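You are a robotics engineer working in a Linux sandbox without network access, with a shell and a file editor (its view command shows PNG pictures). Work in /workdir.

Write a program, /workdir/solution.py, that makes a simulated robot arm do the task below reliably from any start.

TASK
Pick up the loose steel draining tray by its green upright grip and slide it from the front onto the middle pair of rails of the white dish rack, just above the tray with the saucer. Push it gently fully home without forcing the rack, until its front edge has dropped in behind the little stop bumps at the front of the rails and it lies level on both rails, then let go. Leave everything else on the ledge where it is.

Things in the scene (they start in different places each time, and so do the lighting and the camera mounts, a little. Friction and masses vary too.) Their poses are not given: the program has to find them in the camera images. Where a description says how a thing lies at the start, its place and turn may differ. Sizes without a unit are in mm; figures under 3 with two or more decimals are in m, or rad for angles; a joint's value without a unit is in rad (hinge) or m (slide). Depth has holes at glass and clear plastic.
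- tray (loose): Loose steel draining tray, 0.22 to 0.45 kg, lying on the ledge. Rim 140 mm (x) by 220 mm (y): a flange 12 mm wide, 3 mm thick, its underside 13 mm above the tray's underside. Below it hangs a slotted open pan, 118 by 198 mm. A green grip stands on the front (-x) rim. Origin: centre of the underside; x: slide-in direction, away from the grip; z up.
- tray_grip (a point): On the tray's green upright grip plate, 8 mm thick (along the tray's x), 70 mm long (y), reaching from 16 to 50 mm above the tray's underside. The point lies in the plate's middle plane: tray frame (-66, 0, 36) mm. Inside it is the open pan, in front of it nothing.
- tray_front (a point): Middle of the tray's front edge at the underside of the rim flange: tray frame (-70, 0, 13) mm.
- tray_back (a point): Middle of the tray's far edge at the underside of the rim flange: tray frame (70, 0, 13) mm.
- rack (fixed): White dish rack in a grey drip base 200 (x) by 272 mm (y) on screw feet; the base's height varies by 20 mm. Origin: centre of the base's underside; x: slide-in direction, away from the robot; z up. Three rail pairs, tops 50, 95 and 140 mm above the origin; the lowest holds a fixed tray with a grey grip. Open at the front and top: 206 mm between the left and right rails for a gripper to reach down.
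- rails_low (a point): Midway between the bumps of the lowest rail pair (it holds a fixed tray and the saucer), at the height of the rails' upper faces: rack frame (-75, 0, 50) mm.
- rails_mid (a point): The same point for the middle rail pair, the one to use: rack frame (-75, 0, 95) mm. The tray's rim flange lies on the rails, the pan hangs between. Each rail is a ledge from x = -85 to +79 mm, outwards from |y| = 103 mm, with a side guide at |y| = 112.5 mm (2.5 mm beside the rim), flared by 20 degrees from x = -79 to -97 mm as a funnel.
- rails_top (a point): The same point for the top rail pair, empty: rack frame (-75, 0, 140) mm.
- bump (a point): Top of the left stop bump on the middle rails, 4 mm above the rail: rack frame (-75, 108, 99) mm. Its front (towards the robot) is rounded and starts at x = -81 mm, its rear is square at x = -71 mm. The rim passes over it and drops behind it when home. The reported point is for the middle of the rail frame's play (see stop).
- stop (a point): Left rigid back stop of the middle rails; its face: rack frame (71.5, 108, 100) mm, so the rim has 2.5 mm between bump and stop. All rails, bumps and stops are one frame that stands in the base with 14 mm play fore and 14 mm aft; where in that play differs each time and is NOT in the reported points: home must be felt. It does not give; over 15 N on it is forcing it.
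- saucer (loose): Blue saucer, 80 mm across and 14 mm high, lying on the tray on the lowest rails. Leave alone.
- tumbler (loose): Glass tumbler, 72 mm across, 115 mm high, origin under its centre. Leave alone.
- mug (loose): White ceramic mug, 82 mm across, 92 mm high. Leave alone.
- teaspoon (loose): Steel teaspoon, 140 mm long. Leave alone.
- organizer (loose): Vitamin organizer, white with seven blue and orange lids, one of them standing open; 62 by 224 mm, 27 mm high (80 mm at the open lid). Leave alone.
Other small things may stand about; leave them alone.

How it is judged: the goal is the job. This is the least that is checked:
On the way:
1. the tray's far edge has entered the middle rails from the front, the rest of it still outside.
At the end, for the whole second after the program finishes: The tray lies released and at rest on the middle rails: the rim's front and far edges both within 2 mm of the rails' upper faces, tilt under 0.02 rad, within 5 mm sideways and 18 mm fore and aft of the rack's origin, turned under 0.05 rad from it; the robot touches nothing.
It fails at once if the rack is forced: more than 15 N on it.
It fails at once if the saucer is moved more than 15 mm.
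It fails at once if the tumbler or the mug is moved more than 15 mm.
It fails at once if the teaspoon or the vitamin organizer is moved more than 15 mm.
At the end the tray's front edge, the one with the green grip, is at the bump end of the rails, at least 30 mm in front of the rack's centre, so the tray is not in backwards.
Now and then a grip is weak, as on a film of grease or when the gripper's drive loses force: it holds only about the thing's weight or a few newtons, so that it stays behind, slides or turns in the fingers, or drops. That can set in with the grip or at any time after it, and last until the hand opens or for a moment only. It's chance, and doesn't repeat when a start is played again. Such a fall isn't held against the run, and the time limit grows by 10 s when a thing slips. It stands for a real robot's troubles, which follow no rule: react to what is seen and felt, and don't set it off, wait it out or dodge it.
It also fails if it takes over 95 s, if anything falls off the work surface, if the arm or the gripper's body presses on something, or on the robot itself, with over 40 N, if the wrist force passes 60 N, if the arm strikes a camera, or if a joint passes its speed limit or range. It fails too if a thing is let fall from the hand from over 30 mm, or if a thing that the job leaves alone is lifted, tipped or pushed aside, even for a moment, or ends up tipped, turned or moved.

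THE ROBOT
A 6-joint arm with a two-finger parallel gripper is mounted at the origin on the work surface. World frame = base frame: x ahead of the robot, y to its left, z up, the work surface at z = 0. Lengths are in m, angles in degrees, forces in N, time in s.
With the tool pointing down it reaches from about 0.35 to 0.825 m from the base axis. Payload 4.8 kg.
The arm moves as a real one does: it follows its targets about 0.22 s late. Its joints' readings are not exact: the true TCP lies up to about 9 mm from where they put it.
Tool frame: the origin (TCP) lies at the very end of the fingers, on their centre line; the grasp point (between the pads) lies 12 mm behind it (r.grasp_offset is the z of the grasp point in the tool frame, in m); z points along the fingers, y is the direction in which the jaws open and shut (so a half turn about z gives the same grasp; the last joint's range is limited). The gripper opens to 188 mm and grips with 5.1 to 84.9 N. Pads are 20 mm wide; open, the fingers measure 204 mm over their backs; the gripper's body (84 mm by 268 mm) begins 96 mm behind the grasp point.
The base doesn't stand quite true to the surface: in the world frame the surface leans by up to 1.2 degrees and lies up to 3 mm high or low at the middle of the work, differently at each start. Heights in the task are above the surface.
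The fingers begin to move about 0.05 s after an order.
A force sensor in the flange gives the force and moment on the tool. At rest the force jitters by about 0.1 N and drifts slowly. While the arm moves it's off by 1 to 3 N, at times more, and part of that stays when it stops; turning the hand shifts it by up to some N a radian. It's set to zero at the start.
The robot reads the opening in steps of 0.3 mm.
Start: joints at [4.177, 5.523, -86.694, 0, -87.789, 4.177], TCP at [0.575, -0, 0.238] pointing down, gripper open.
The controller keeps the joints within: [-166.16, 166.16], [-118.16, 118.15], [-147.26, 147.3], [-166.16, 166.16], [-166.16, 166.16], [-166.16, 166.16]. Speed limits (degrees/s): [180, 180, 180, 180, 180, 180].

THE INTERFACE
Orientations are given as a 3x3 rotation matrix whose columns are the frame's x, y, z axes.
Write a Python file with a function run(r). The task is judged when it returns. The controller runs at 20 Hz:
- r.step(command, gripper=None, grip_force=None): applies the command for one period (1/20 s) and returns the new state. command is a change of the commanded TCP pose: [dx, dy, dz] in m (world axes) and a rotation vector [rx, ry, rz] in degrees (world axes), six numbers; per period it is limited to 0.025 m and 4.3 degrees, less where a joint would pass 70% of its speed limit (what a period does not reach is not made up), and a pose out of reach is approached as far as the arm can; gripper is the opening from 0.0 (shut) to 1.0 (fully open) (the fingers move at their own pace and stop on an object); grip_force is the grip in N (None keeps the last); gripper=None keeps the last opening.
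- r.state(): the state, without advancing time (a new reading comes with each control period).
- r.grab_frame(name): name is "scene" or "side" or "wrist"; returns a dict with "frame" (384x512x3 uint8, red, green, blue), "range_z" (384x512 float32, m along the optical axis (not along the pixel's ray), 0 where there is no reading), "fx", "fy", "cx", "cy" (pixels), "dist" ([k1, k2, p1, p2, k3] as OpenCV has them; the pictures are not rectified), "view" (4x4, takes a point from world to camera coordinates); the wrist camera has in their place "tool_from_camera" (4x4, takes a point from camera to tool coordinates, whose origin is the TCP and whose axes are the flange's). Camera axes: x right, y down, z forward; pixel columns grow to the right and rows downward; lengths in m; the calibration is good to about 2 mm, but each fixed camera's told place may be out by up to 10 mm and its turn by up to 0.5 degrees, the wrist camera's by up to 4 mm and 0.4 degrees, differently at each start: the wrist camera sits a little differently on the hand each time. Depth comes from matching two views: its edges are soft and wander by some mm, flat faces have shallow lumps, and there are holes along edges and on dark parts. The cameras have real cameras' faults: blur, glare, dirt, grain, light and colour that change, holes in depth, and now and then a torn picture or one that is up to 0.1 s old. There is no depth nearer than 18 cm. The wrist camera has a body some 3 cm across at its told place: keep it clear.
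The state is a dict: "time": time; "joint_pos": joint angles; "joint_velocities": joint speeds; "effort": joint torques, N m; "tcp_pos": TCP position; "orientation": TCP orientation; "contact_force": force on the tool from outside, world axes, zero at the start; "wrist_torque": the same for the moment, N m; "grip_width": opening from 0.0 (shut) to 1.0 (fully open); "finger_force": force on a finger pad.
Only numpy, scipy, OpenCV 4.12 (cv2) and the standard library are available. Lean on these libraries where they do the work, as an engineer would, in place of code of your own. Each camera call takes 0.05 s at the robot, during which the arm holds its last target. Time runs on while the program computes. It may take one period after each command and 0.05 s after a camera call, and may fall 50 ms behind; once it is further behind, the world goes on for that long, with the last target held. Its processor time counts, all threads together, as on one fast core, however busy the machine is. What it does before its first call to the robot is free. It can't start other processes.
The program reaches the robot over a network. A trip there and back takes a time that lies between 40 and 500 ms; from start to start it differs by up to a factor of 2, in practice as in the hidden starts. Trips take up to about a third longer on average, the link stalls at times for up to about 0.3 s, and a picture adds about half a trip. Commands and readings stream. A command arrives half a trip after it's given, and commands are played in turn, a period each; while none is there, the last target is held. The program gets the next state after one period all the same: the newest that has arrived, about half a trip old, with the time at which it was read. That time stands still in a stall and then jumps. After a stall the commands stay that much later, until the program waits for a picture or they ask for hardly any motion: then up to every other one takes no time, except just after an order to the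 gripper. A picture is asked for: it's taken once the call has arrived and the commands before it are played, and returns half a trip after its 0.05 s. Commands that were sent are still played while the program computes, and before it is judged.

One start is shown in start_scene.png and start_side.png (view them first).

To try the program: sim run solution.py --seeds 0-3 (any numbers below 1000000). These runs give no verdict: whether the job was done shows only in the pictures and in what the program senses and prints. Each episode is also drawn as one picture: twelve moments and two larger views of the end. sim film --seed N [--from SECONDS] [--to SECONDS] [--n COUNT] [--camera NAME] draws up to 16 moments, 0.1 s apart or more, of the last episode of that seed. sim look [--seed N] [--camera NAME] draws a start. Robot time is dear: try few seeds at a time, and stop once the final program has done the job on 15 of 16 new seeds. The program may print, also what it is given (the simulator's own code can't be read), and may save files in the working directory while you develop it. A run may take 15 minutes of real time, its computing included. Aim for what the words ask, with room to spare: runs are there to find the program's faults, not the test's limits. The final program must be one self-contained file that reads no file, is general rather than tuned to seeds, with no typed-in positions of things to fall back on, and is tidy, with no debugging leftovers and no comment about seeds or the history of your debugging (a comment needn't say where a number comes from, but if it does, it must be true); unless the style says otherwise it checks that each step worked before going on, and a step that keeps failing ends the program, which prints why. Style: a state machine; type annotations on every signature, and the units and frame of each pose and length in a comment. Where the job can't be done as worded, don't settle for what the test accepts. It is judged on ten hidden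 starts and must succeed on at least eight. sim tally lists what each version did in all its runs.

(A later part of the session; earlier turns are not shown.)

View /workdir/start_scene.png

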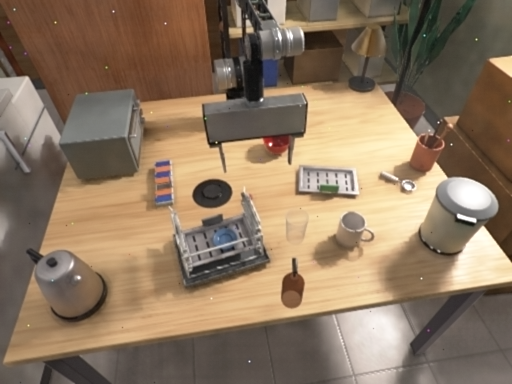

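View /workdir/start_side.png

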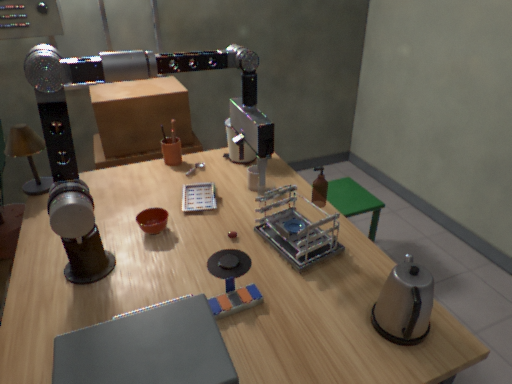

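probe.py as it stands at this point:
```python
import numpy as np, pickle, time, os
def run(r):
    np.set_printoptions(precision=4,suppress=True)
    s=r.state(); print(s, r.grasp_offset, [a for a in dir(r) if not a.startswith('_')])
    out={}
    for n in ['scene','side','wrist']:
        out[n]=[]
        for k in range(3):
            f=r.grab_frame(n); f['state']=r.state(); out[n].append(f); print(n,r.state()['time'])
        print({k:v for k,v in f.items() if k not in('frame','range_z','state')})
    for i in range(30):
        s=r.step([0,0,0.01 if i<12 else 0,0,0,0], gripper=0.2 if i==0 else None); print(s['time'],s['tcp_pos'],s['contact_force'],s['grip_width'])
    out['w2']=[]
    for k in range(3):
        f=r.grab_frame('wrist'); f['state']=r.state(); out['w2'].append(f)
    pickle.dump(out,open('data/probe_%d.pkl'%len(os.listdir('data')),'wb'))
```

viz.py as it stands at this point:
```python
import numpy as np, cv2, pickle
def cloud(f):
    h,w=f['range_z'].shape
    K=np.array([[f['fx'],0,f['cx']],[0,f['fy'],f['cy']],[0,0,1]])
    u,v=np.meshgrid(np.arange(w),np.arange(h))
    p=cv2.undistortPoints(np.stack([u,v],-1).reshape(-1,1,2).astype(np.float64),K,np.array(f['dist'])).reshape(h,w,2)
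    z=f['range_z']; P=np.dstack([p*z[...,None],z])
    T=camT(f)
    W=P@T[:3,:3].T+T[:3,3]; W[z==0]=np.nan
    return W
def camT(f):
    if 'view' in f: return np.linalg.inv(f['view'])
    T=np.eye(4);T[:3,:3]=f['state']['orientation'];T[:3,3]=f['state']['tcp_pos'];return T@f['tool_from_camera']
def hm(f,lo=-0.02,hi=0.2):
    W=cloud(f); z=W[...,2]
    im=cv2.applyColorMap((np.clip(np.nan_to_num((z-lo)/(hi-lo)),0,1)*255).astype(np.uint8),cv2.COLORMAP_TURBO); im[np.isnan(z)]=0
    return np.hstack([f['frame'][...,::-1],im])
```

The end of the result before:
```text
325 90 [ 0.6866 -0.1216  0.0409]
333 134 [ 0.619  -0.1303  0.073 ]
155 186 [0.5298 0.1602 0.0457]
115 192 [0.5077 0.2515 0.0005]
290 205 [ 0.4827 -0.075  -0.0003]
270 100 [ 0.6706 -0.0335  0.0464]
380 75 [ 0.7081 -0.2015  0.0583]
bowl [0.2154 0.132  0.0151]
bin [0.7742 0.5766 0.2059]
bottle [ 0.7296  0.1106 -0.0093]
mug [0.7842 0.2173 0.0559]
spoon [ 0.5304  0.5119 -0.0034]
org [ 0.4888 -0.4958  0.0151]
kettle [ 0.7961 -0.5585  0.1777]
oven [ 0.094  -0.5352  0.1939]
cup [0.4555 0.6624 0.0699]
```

```bash
cd /workdir; cat > probe.py <<'E'
import numpy as np, pickle, time, os
from scipy.spatial.transform import Rotation as Rot
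def down(yaw,pitch=0): return Rot.from_euler('z',yaw,degrees=True).as_matrix()@Rot.from_euler('y',pitch,degrees=True).as_matrix()@np.diag([1.,-1,-1])
def run(r):
    np.set_printoptions(precision=4,suppress=True)
    for i in range(14): s=r.step(np.zeros(6),gripper=0.0)
    print(s['tcp_pos'],s['joint_pos'])
    c=[s['tcp_pos'].copy(),s['orientation'].copy()]
    def go(p,R):
        d=np.array(p)-c[0]; w=Rot.from_matrix(R@c[1].T).as_rotvec(degrees=True)
        n=int(max(np.linalg.norm(d)/0.01,np.linalg.norm(w)/2.5,8))
        t=np.linspace(0,1,n+1); e=np.diff(3*t*t-2*t**3)
        for k in e: r.step(np.r_[d*k,w*k])
        c[:]=[np.array(p),R]
        for i in range(16):
            s=r.step(np.zeros(6))
            if i%3==0: print(' ',s['time'],(s['tcp_pos']-p)*1e3,Rot.from_matrix(s['orientation']@R.T).as_rotvec(degrees=True),s['contact_force'])
        print(s['joint_pos'])
    out=[]
    for p,R in [([0.66,-0.11,0.24],down(10)),([0.62,-0.12,0.19],down(10,-35)),([0.66,-0.15,0.22],down(100)),([0.53,-0.15,0.14],down(100)),([0.5,0.2,0.18],down(110)),([0.52,0.19,0.12],down(180))]:
        go(p,R)
        for k in range(2):
            f=r.grab_frame('wrist'); f['state']=r.state(); out.append(f)
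    pickle.dump(out,open('data/views.pkl','wb'))
E
sim run probe.py --seeds 1; python3 -c "
from viz import *
d=pickle.load(open('data/views.pkl','rb'))
cv2.imwrite('m.png',cv2.resize(np.vstack([hm(f) for f in d[0:4:2]]),None,fx=2,fy=2,interpolation=cv2.INTER_CUBIC))
cv2.imwrite('m2.png',cv2.resize(np.vstack([hm(f) for f in d[4:8:2]]),None,fx=2,fy=2,interpolation=cv2.INTER_CUBIC))
cv2.imwrite('m3.png',cv2.resize(np.vstack([hm(f,-.01,.06) for f in d[8::2]]),None,fx=2,fy=2,interpolation=cv2.INTER_CUBIC))
"
```

View /workdir/m.png

View /workdir/m2.png

View /workdir/m3.png

```text
seed 1: ran (19.62 s)
  peaks (forces smoothed over 0.04 s; joint_speed as a share of its limit): {'wrist_N': 3.18, 'joint_speed': 0.48}
  printed:
    [0.5707 0.0013 0.2346] [  4.1748   5.5264 -87.0782   0.2614 -88.024    4.198 ]
      1.3167 [-58.6634  80.3198   0.905 ] [ 0.1761 -0.1855 -6.6195] [-0.4054  0.9861  1.4639]
      1.4333 [-39.1738  56.6611   2.2207] [ 0.132  -0.3427 -4.4978] [ 2.8584  2.4389 -1.7425]
      1.6083 [-13.0474  21.5716   3.3309] [ 0.0701 -0.5905 -1.7639] [-0.1893  3.2742 -1.3223]
      1.7667 [0.098  3.5227 3.7711] [-0.078  -0.973  -0.6545] [ 0.1039  2.4167 -0.0412]
      1.9083 [ 1.9546 -0.0666  3.9801] [-0.0739 -0.6729 -0.193 ] [0.8249 0.9715 0.4628]
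      2.0667 [ 1.8136 -0.5558  3.9597] [-0.048  -0.4076  0.0048] [ 0.029   1.0877 -0.0027]
    [ -5.9011  19.7202 -69.684   -0.0058 -90.1854 -15.906 ]
      3.7 [38.1312  9.4213 40.3059] [-4.7888 24.9648  0.6358] [-0.5837  0.3684 -0.4845]
      3.8417 [27.7578  7.5745 28.0848] [-2.8919 15.749   1.0703] [-0.4759  1.1268  0.8127]
      4.0 [14.8638  4.5511 13.9158] [-1.0422  6.4057  1.0385] [-2.3125  1.1005 -0.677 ]
      4.1417 [ 7.7542 -2.148   7.3068] [-0.7666  2.0161  0.4319] [-1.6953  0.5928  0.9202]
      4.3 [ 6.1418 -1.3906  5.3488] [-0.2225  0.0726  0.0729] [-1.2173  0.9914  0.9061]
      4.45 [ 5.1382 -1.4712  4.465 ] [-0.1515 -0.4536 -0.0263] [-1.7283  0.2053  0.9683]
    [ -15.7795  -12.0335 -113.7446   19.79    -47.3178  -35.2837]
      7.325 [-2.7822  1.6863 -1.6042] [  5.9474  -4.0665 -14.338 ] [-0.068   4.4292  0.655 ]
      7.4833 [ 0.3394 -0.5727  0.6389] [ 3.4914 -2.2359 -7.3601] [0.5446 5.7501 0.628 ]
      7.6333 [ 2.3506 -1.9168  2.1305] [ 1.9679 -1.0822 -3.0808] [ 0.2698  6.0942 -0.1865]
      7.7833 [ 3.2622 -2.4375  3.2043] [ 1.1486 -0.4607 -1.0676] [0.1235 5.5798 0.4107]
      7.9333 [ 3.8623 -1.9133  3.5962] [ 0.8411 -0.226  -0.3178] [0.1913 5.8809 0.1364]
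      8.0833 [ 4.145  -1.4496  3.7568] [ 0.7341 -0.1457 -0.0624] [0.2041 5.9323 0.2487]
    [  -9.7268   21.7958  -69.1642    0.7482  -89.0201 -109.677 ]
      9.825 [93.1215  1.3307 55.0223] [ 0.6211 -0.3502  0.3679] [2.3331 6.5729 1.6482]
      9.9833 [57.0112  1.2081 34.1812] [ 0.6483 -0.1605  0.3696] [ 1.3133  6.8158 -0.6042]
      10.125 [27.6156  1.561  17.6763] [0.7138 0.1785 0.3687] [0.4209 5.94   0.5883]
      10.275 [12.5646  1.4943  8.3309] [0.7055 0.1332 0.3546] [0.5139 5.3339 0.2583]
      10.425 [7.3427 0.3361 5.2634] [ 0.6705 -0.0121  0.2402] [0.5538 6.1882 0.5172]
      10.575 [ 5.3557 -0.7156  4.2977] [ 0.6582 -0.0689  0.125 ] [0.6352 6.4269 0.0385]
    [ -11.8421    4.6316  -97.728     0.6737  -77.7096 -112.1108]
      13.3583 [  7.6388 -60.6953  -3.2344] [ 0.7721 -0.0794 -1.3386] [-0.287   8.7052 -0.0093]
      13.4917 [  4.8423 -34.1251  -0.066 ] [ 0.7649 -0.0788 -0.583 ] [-1.6865  6.414   0.1885]
      13.6583 [  3.2987 -11.9407   2.6487] [ 0.7699 -0.05   -0.0277] [0.6511 6.8084 0.3704]
      13.8083 [ 3.439  -4.1732  3.3897] [0.7371 0.0098 0.0546] [ 0.3625  6.0184 -0.3937]
      13.9417 [ 3.7765 -2.2092  3.5652] [0.7262 0.0381 0.0247] [-0.266   6.3588 -0.395 ]
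      14.1083 [ 4.0907 -1.6754  3.6754] [ 0.7057  0.0401 -0.0004] [-0.2146  6.0816  0.1058]
    [ 25.4638   1.1203 -97.0955   0.6616 -81.5175 -84.6319]
      16.5167 [-0.7237  5.0485 24.8195] [  0.4354   0.446  -20.3432] [-4.5291  6.8286  0.2301]
      16.675 [ 2.0387  3.6693 16.6956] [  0.3612   0.4569 -10.8831] [-4.1826  6.5419  0.6752]
      16.8167 [ 3.8032  2.7473 11.3655] [ 0.3166  0.4725 -4.7678] [-4.6019  7.1616 -0.3228]
      16.9583 [4.7124 2.2753 8.4754] [ 0.2973  0.4831 -1.5027] [-4.3246  6.4079  1.1833]
      17.125 [4.634  0.775  5.9779] [ 0.2563  0.5443 -0.2542] [-4.6784  6.8837  0.3911]
      17.275 [ 4.4219 -0.4704  4.7285] [ 0.2295  0.6029 -0.0153] [-4.7732  6.6266  0.5551]
    [  23.877     5.8793  -98.564     0.4678  -76.0155 -156.2226]
seed 1 drawn, picture: /workdir/pics/film_2_1.png
1 run
```

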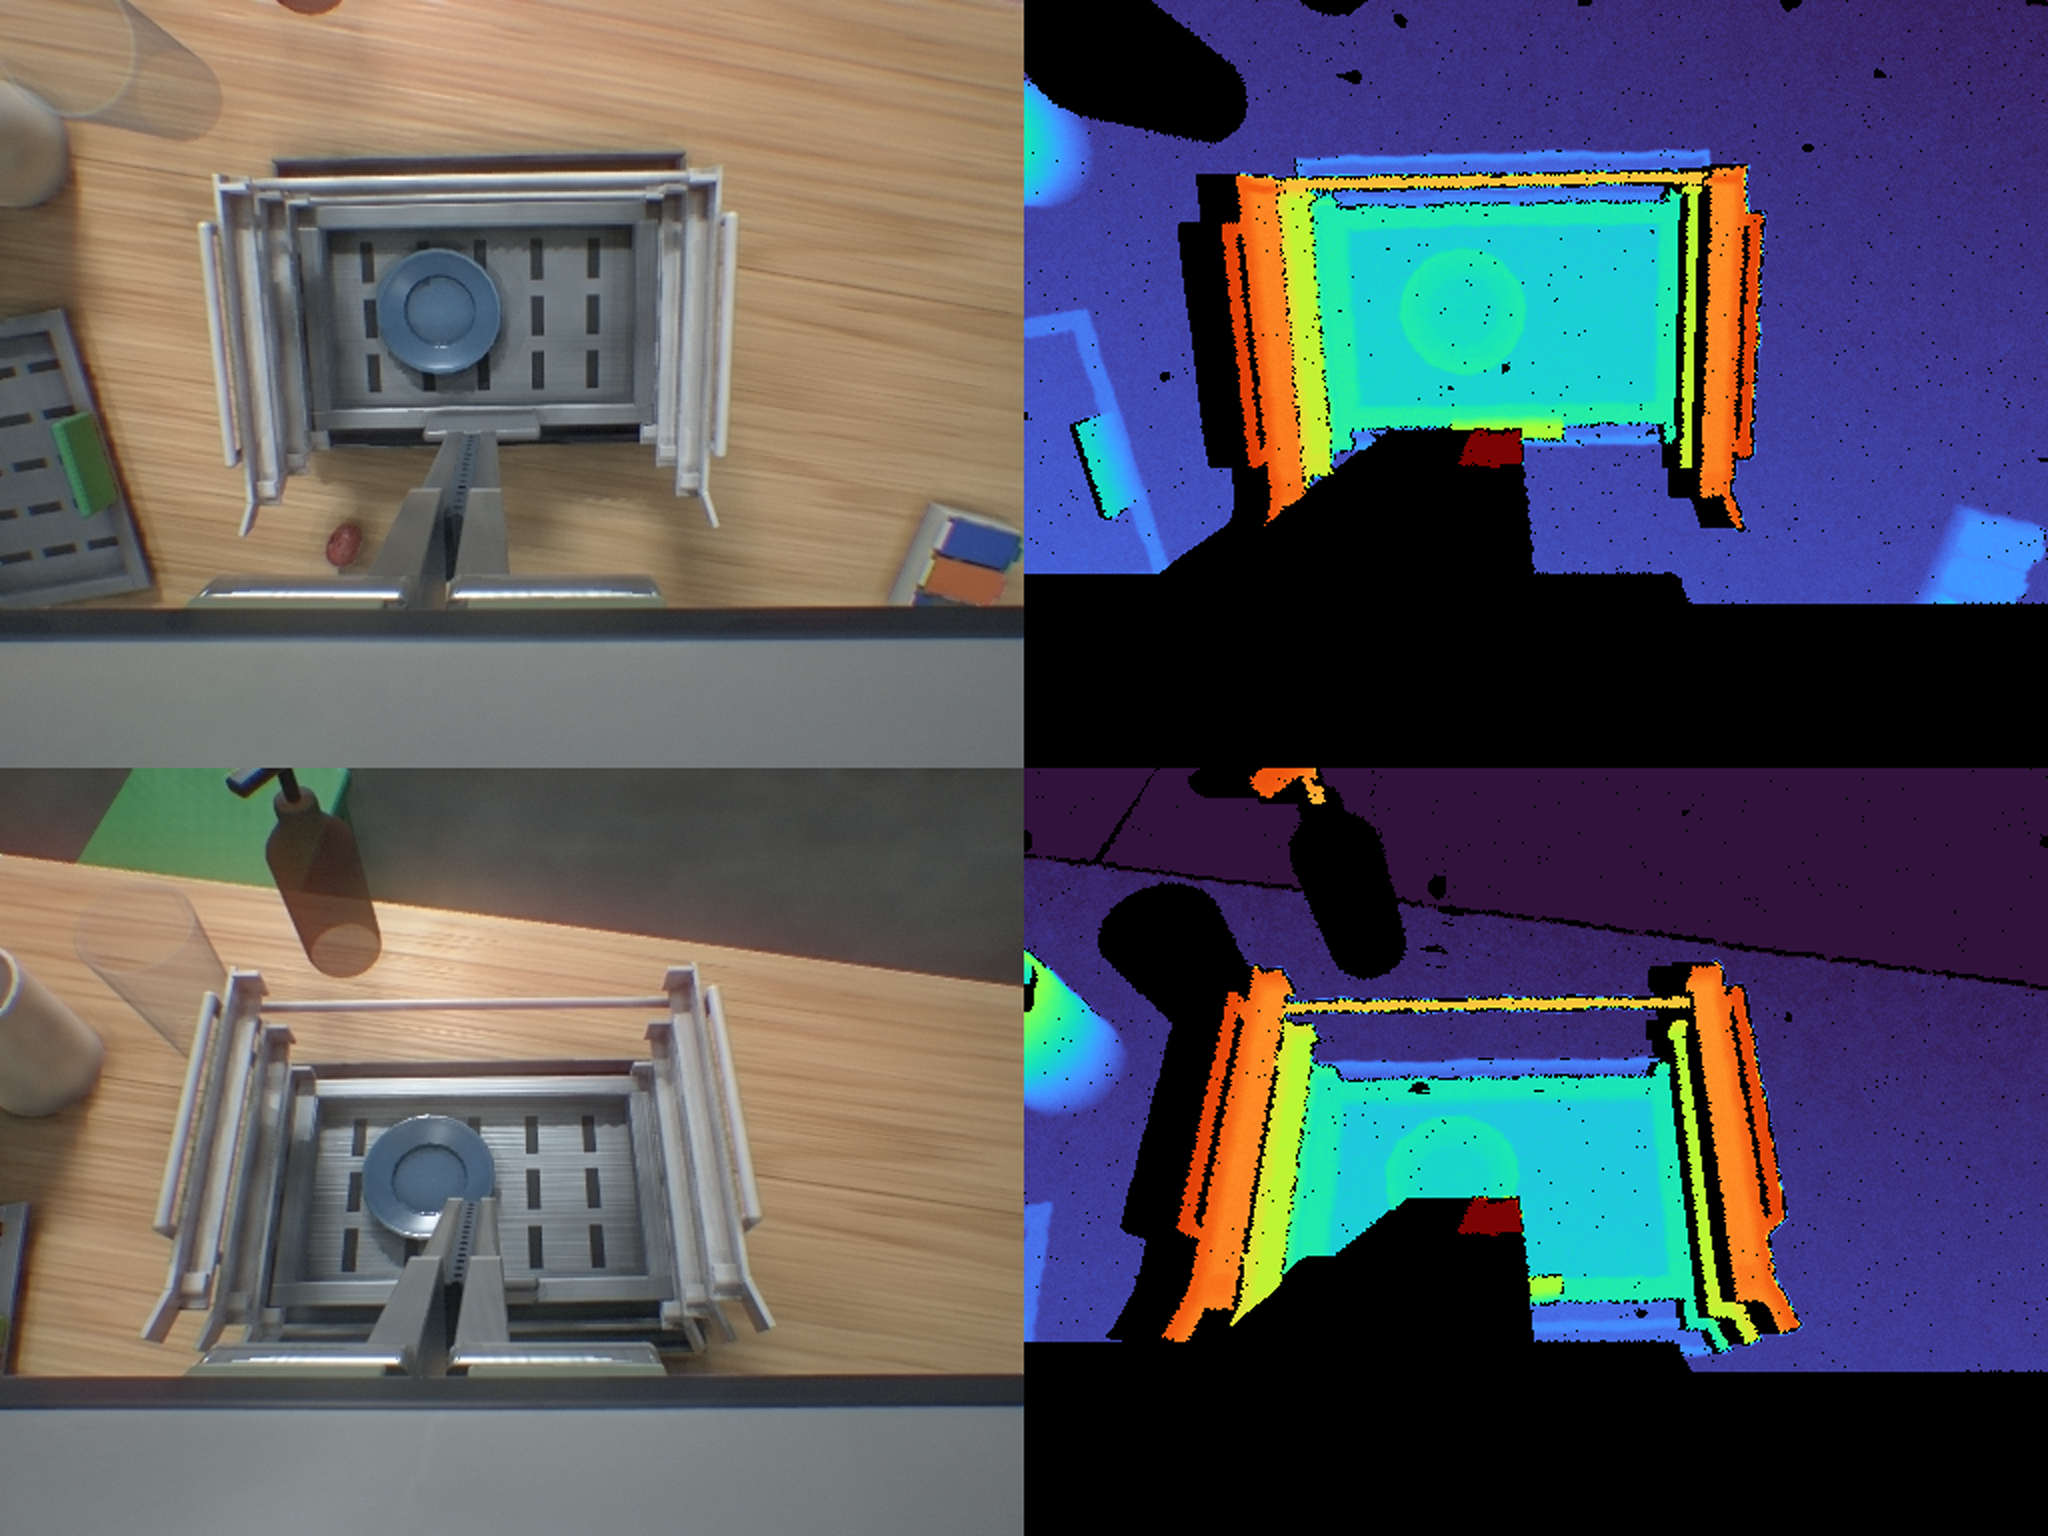

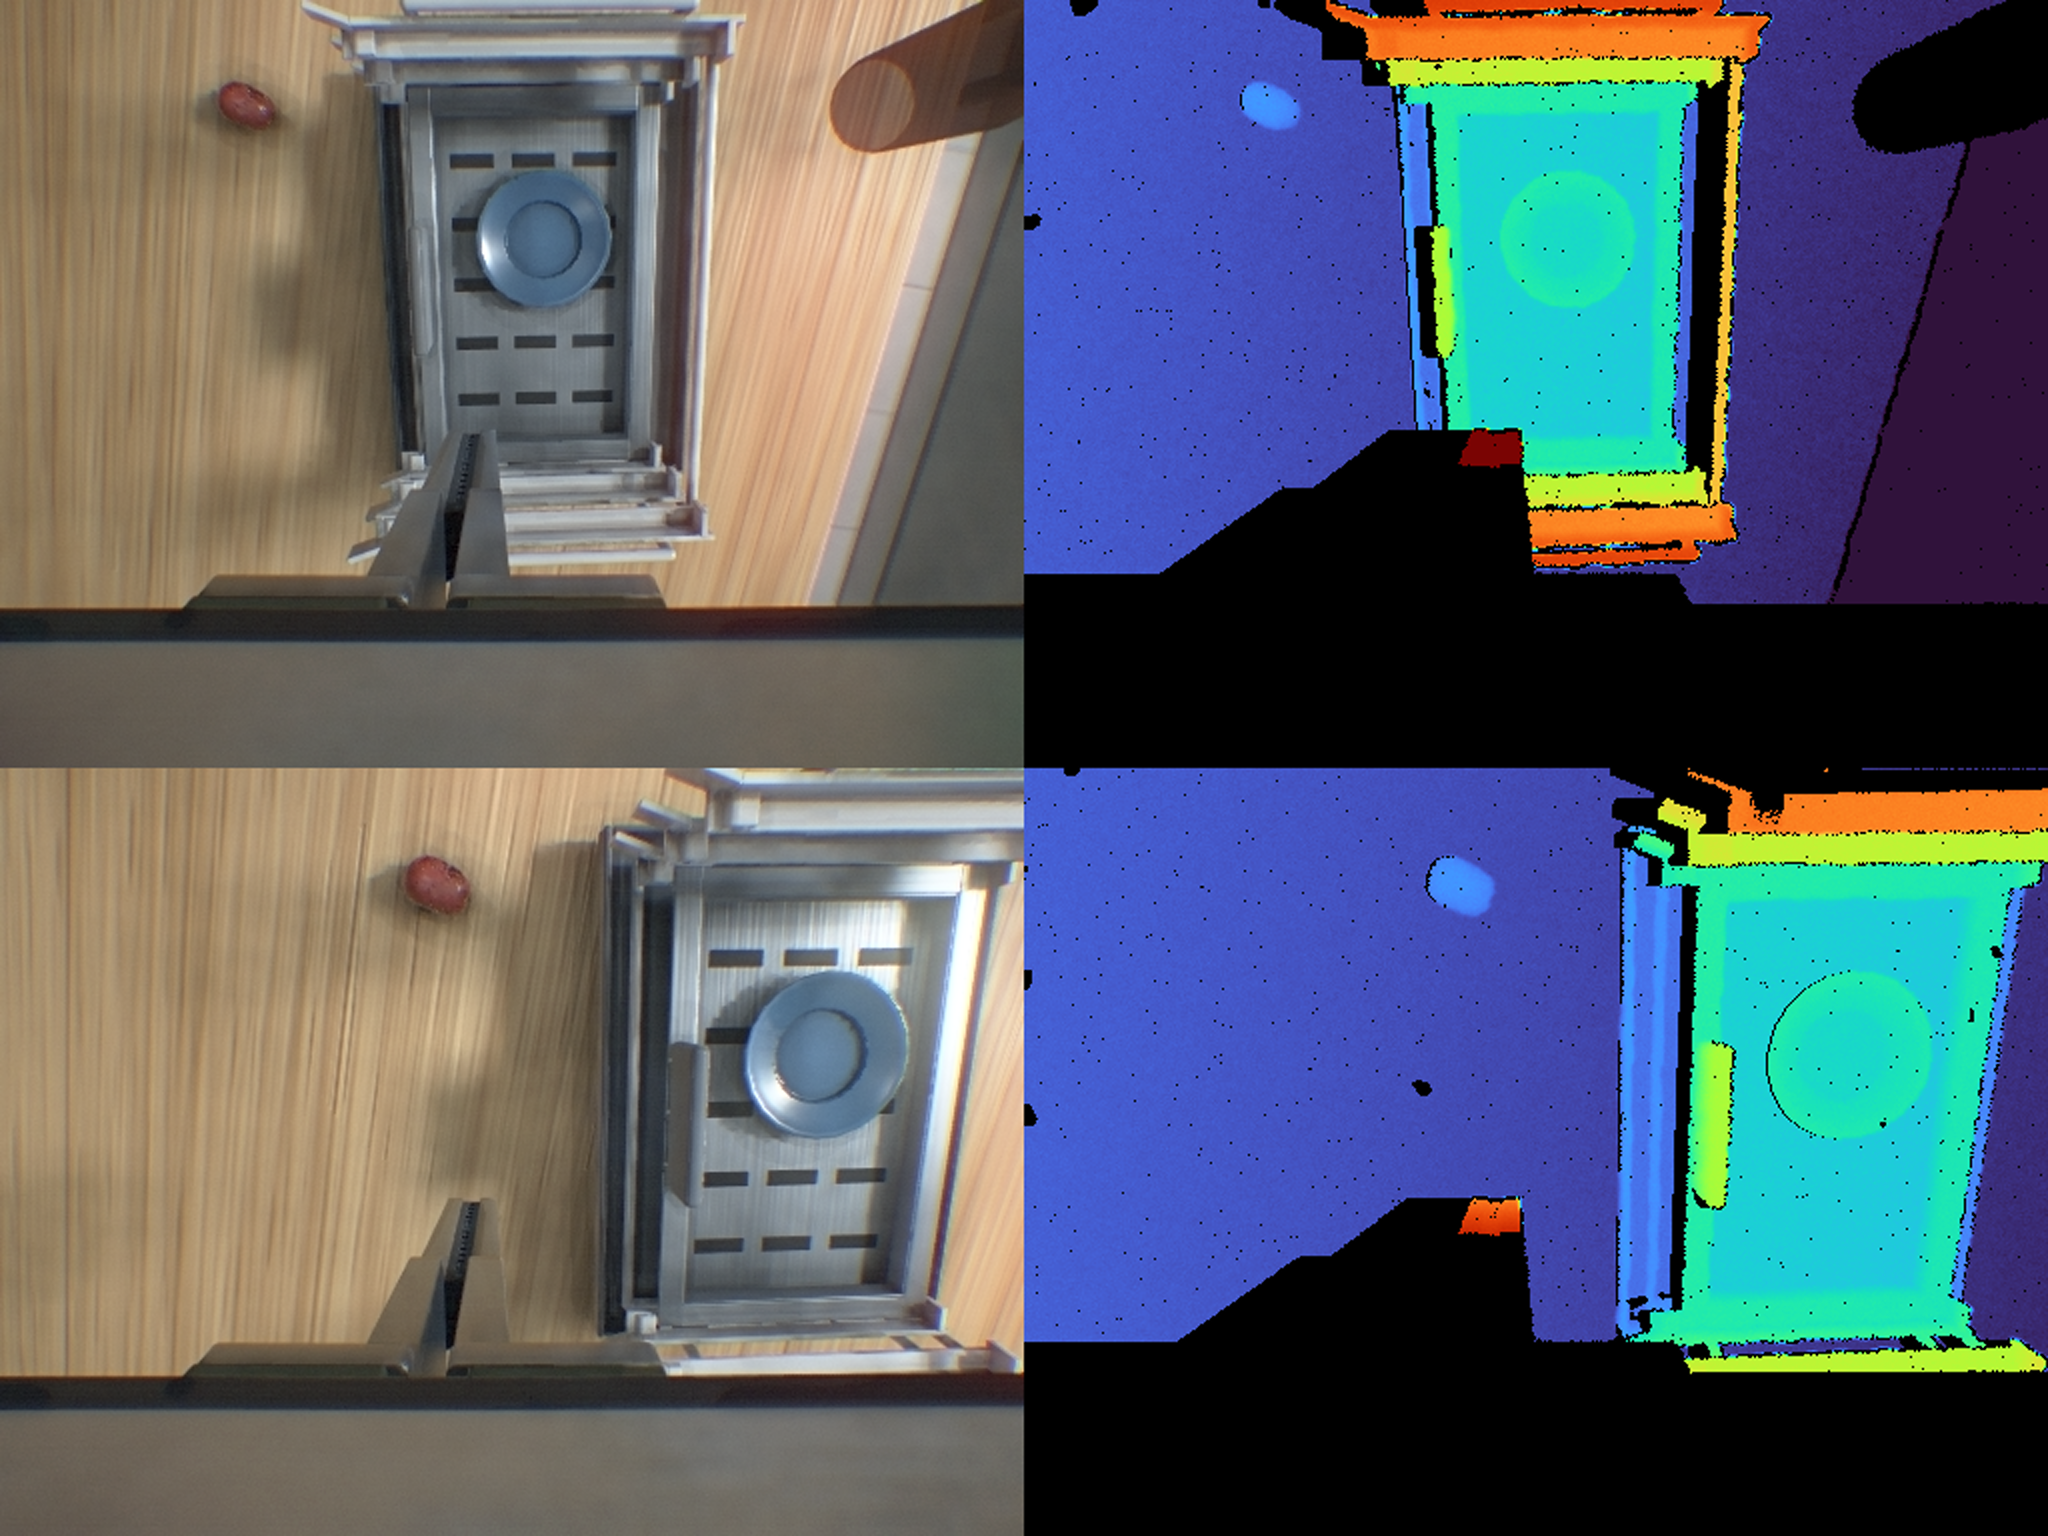

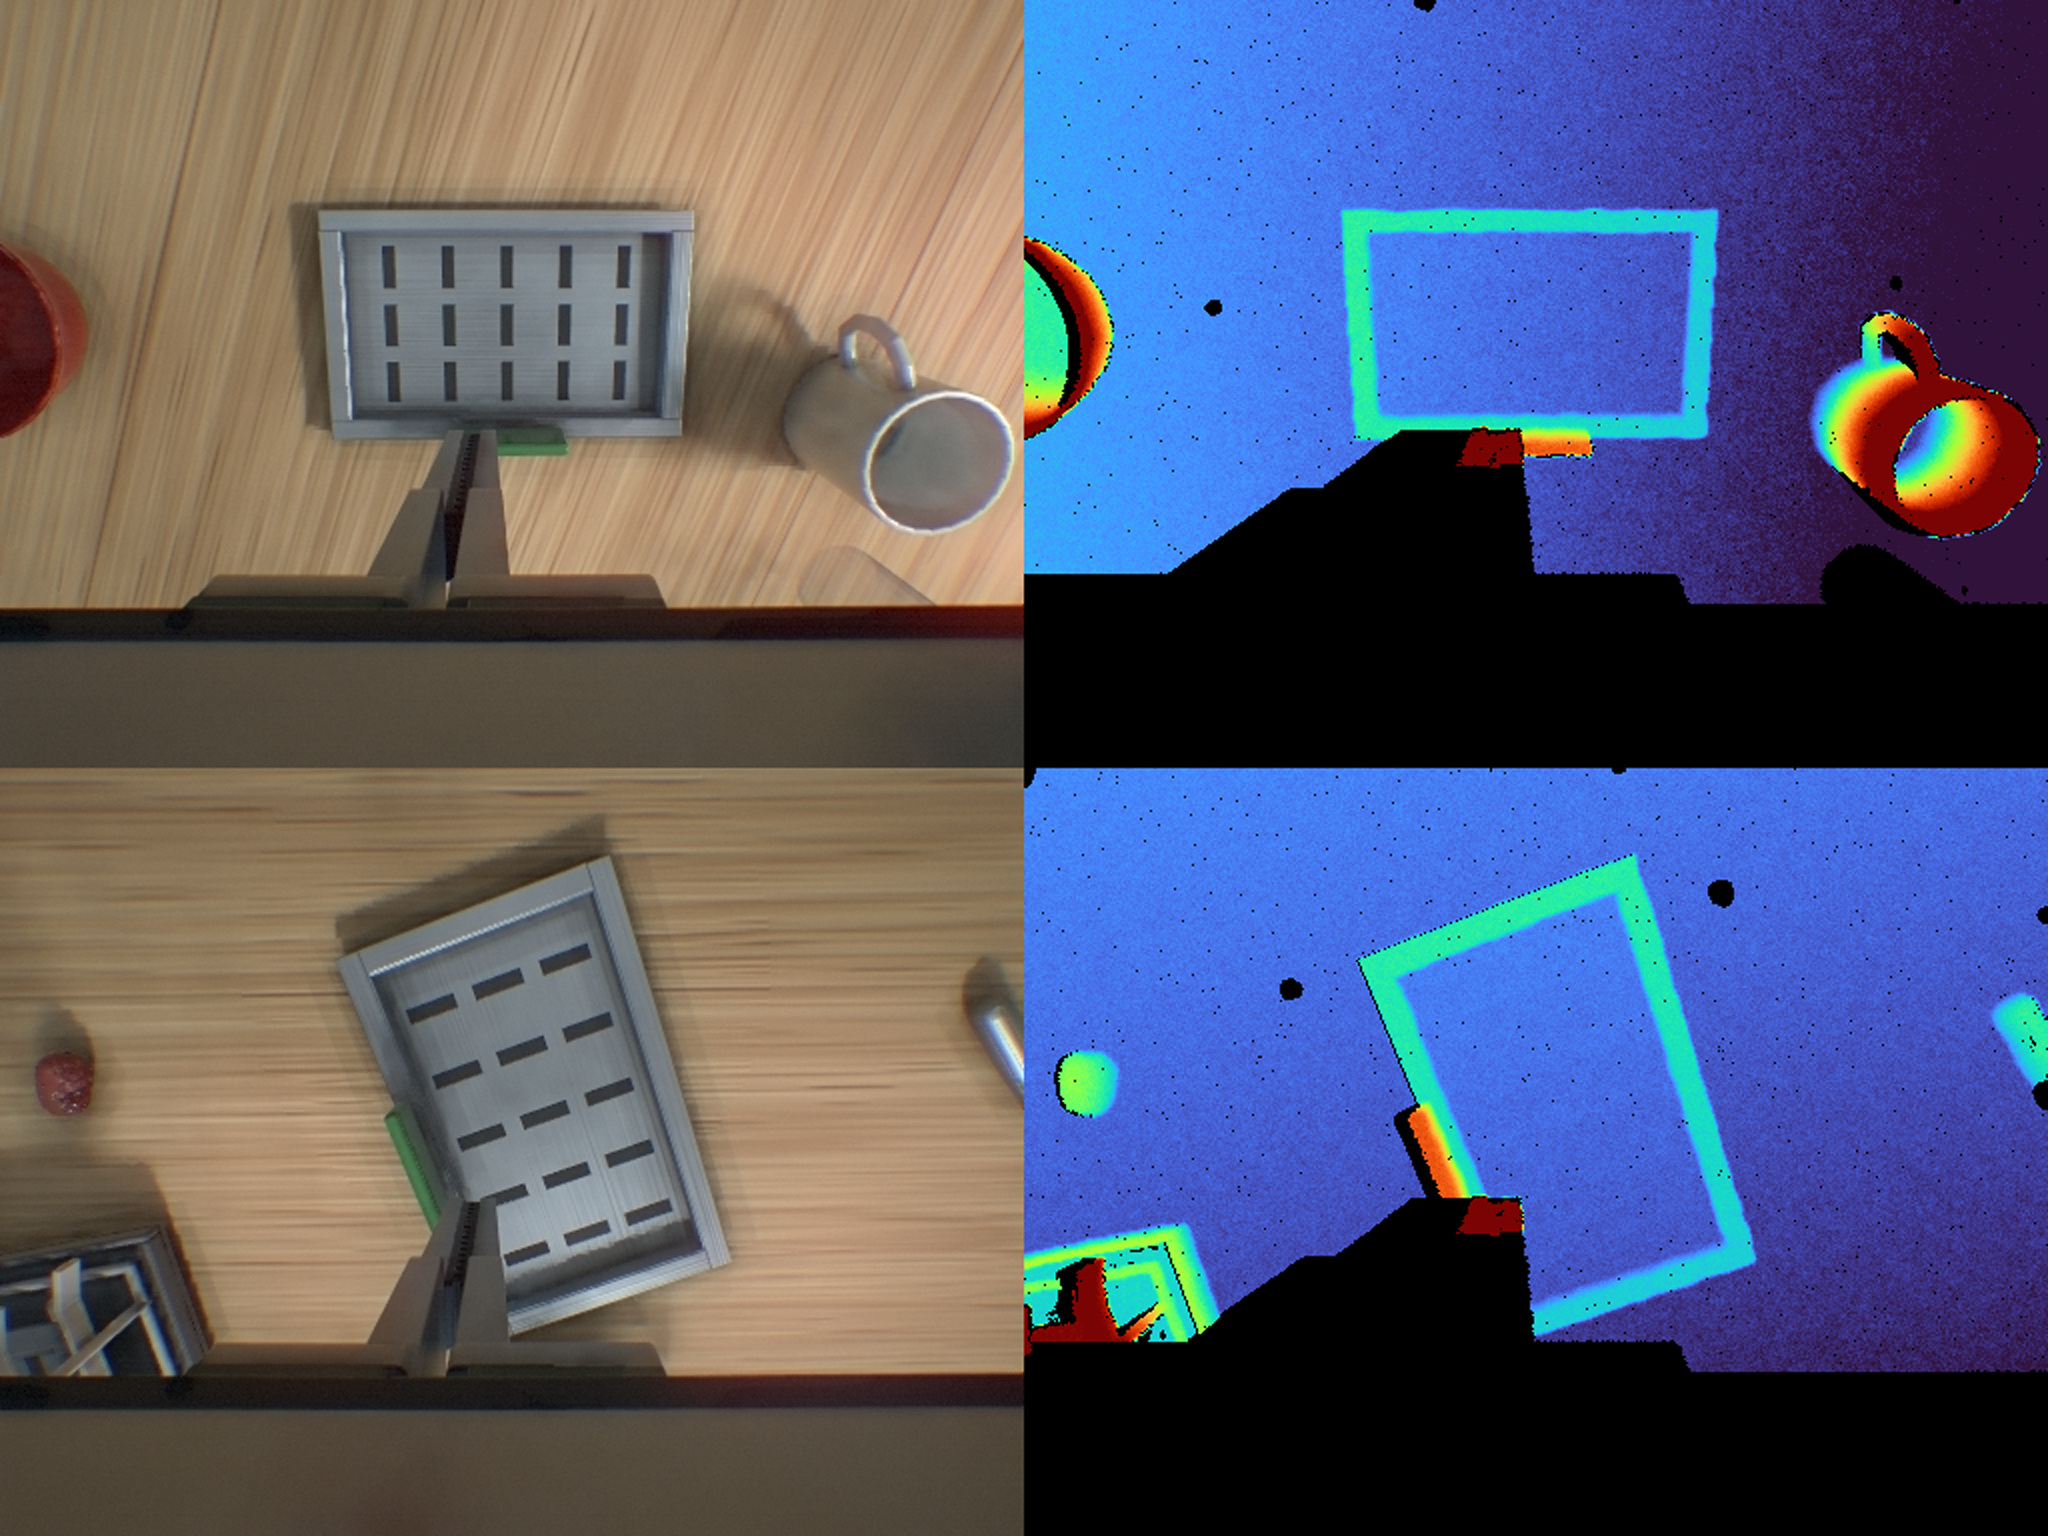

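```bash
cd /workdir; cat > meas.py <<'E'
from viz import *
from scipy.spatial.transform import Rotation as Rot
np.set_printoptions(precision=4,suppress=True,linewidth=150)
d=pickle.load(open('data/views.pkl','rb'))
def plane(W):
    P=W[np.isfinite(W[...,2])]; P=P[abs(P[:,2])<0.03]; A=np.c_[P[:,:2],np.ones(len(P))]; m=np.ones(len(P),bool)
    for t in (0.01,0.005,0.003,0.002,0.002):
        c=np.linalg.lstsq(A[m],P[m,2],rcond=None)[0]; e=P[:,2]-A@c; m=abs(e)<t
    return c,e[m].std()
def frame(c,x,y,yaw,h=0):
    n=np.array([-c[0],-c[1],1]);n/=np.linalg.norm(n); a=np.array([np.cos(np.radians(yaw)),np.sin(np.radians(yaw)),0]);a-=n*(a@n);a/=np.linalg.norm(a)
    T=np.eye(4);T[:3,:3]=np.c_[a,np.cross(n,a),n];T[:3,3]=np.array([x,y,c@[x,y,1]])+n*h;return T
def rect(f,T,z,s=0.0004,hx=.11,hy=.15):
    X,Y=np.meshgrid(np.arange(-hx,hx,s),np.arange(-hy,hy,s))
    P=np.stack([X,Y,X*0+z],-1).reshape(-1,3); C=np.linalg.inv(camT(f))@T
    K=np.array([[f['fx'],0,f['cx']],[0,f['fy'],f['cy']],[0,0,1]])
    uv=cv2.projectPoints(P@C[:3,:3].T+C[:3,3],np.zeros(3),np.zeros(3),K,f['dist'])[0].reshape(*X.shape,2).astype(np.float32)
    return cv2.remap(f['frame'][...,::-1],uv,None,cv2.INTER_CUBIC)
if __name__=='__main__':
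  for f in d[::2]:
    c,s=plane(cloud(f)); print(np.degrees(c[:2]),c@[.6,0,1],s)
  f=d[8];W=cloud(f);c,_=plane(W); h=W[...,2]-W[...,:2]@c[:2]-c[2]
  m=(h>0.008)&(h<0.02); n,l=cv2.connectedComponents(m.astype(np.uint8)); m=l==l[110,250]
  R=cv2.minAreaRect((W[m][:,:2]*1000).astype(np.float32)); print(R, np.nanmedian(h[m]), np.nanmedian(h[125:195,190:310]))
  T=frame(c,R[0][0]/1e3,R[0][1]/1e3,R[2]+90)
  im=rect(f,T,0.002); g=cv2.cvtColor(im,cv2.COLOR_BGR2GRAY).astype(np.float32)
  cl=cv2.morphologyEx(g,cv2.MORPH_CLOSE,np.ones((41,1)))
  n,l,st,ce=cv2.connectedComponentsWithStats((g<0.7*cl).astype(np.uint8))
  for a,b in zip(st,ce):
    if 500<a[4]<2500: print(b*.4-[110,150],a[2:4]*.4,a[4]*.16)
  cv2.imwrite('m.png',np.hstack([im,rect(f,T,0.016),rect(d[10],T,0.002)]))
  f=d[0];W=cloud(f);c,_=plane(W); h=W[...,2]-W[...,:2]@c[:2]-c[2]
  hf=np.nanmedian(h[125:195,260:305]);print('floor',hf, W[160,241])
  T=frame(c,*W[160,241][:2],11.5)
  cv2.imwrite('m2.png',np.hstack([rect(d[i],T,hf) for i in (0,4,6)]))
E
python3 meas.py
```

View /workdir/m.png

View /workdir/m2.png

```text
[-1.5869  0.25  ] -0.0037636514023883343 0.0008934080098986655
[-1.529   0.0345] -0.00623424328318333 0.0008303726978178014
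[-1.6141 -0.0443] -0.004494040622126721 0.0008478494198030287
[-1.5981 -0.0295] -0.005299225003143336 0.0007724529170397394
[-1.5907 -0.4044] -0.004327794083470338 0.0008648155300376792
[-1.2994 -0.386 ] -0.0038132515701497696 0.0008508711665049926
((507.0289611816406, 217.57733154296875), (225.7493896484375, 142.55552673339844), 19.720109939575195) 0.015504531023268271 0.002012371114078152
[ 22.0959 -95.4215] [67.2  7.2] 228.8
[-39.9864 -94.1797] [40.8 12. ] 169.92000000000002
[-34.9525 -71.6636] [25.6  7.6] 189.28
[  0.9804 -71.3754] [26.4  8. ] 191.20000000000002
[ 36.998  -71.1622] [25.6  8.4] 196.16
[-35.108  -35.4164] [26.  8.] 180.96
[  0.7727 -35.2973] [26.  8.] 201.28
[ 36.6392 -35.172 ] [26.   8.4] 199.04
[-35.283    0.4798] [25.6  7.6] 177.28
[0.5446 0.7634] [26.4  8. ] 199.20000000000002
[36.6026  1.0233] [25.6  8. ] 185.44
[-35.6539  36.5618] [26.  8.] 193.44
[ 0.5551 36.694 ] [26.4  8. ] 193.12
[36.3851 36.9479] [26.   7.6] 184.32
[-36.0304  72.4569] [26.   7.6] 193.44
[ 0.3177 72.7819] [26.   8.4] 194.4
[36.2303 72.8483] [25.6  8. ] 193.44
[11.6637 98.5309] [94.8  3.2] 182.88
[-37.9307 117.8197] [49.2 11.6] 253.12
[ 33.5526 118.1017] [54.8 11.6] 248.48000000000002
floor 0.050199150459649726 [ 0.6817 -0.1009  0.0538]
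```

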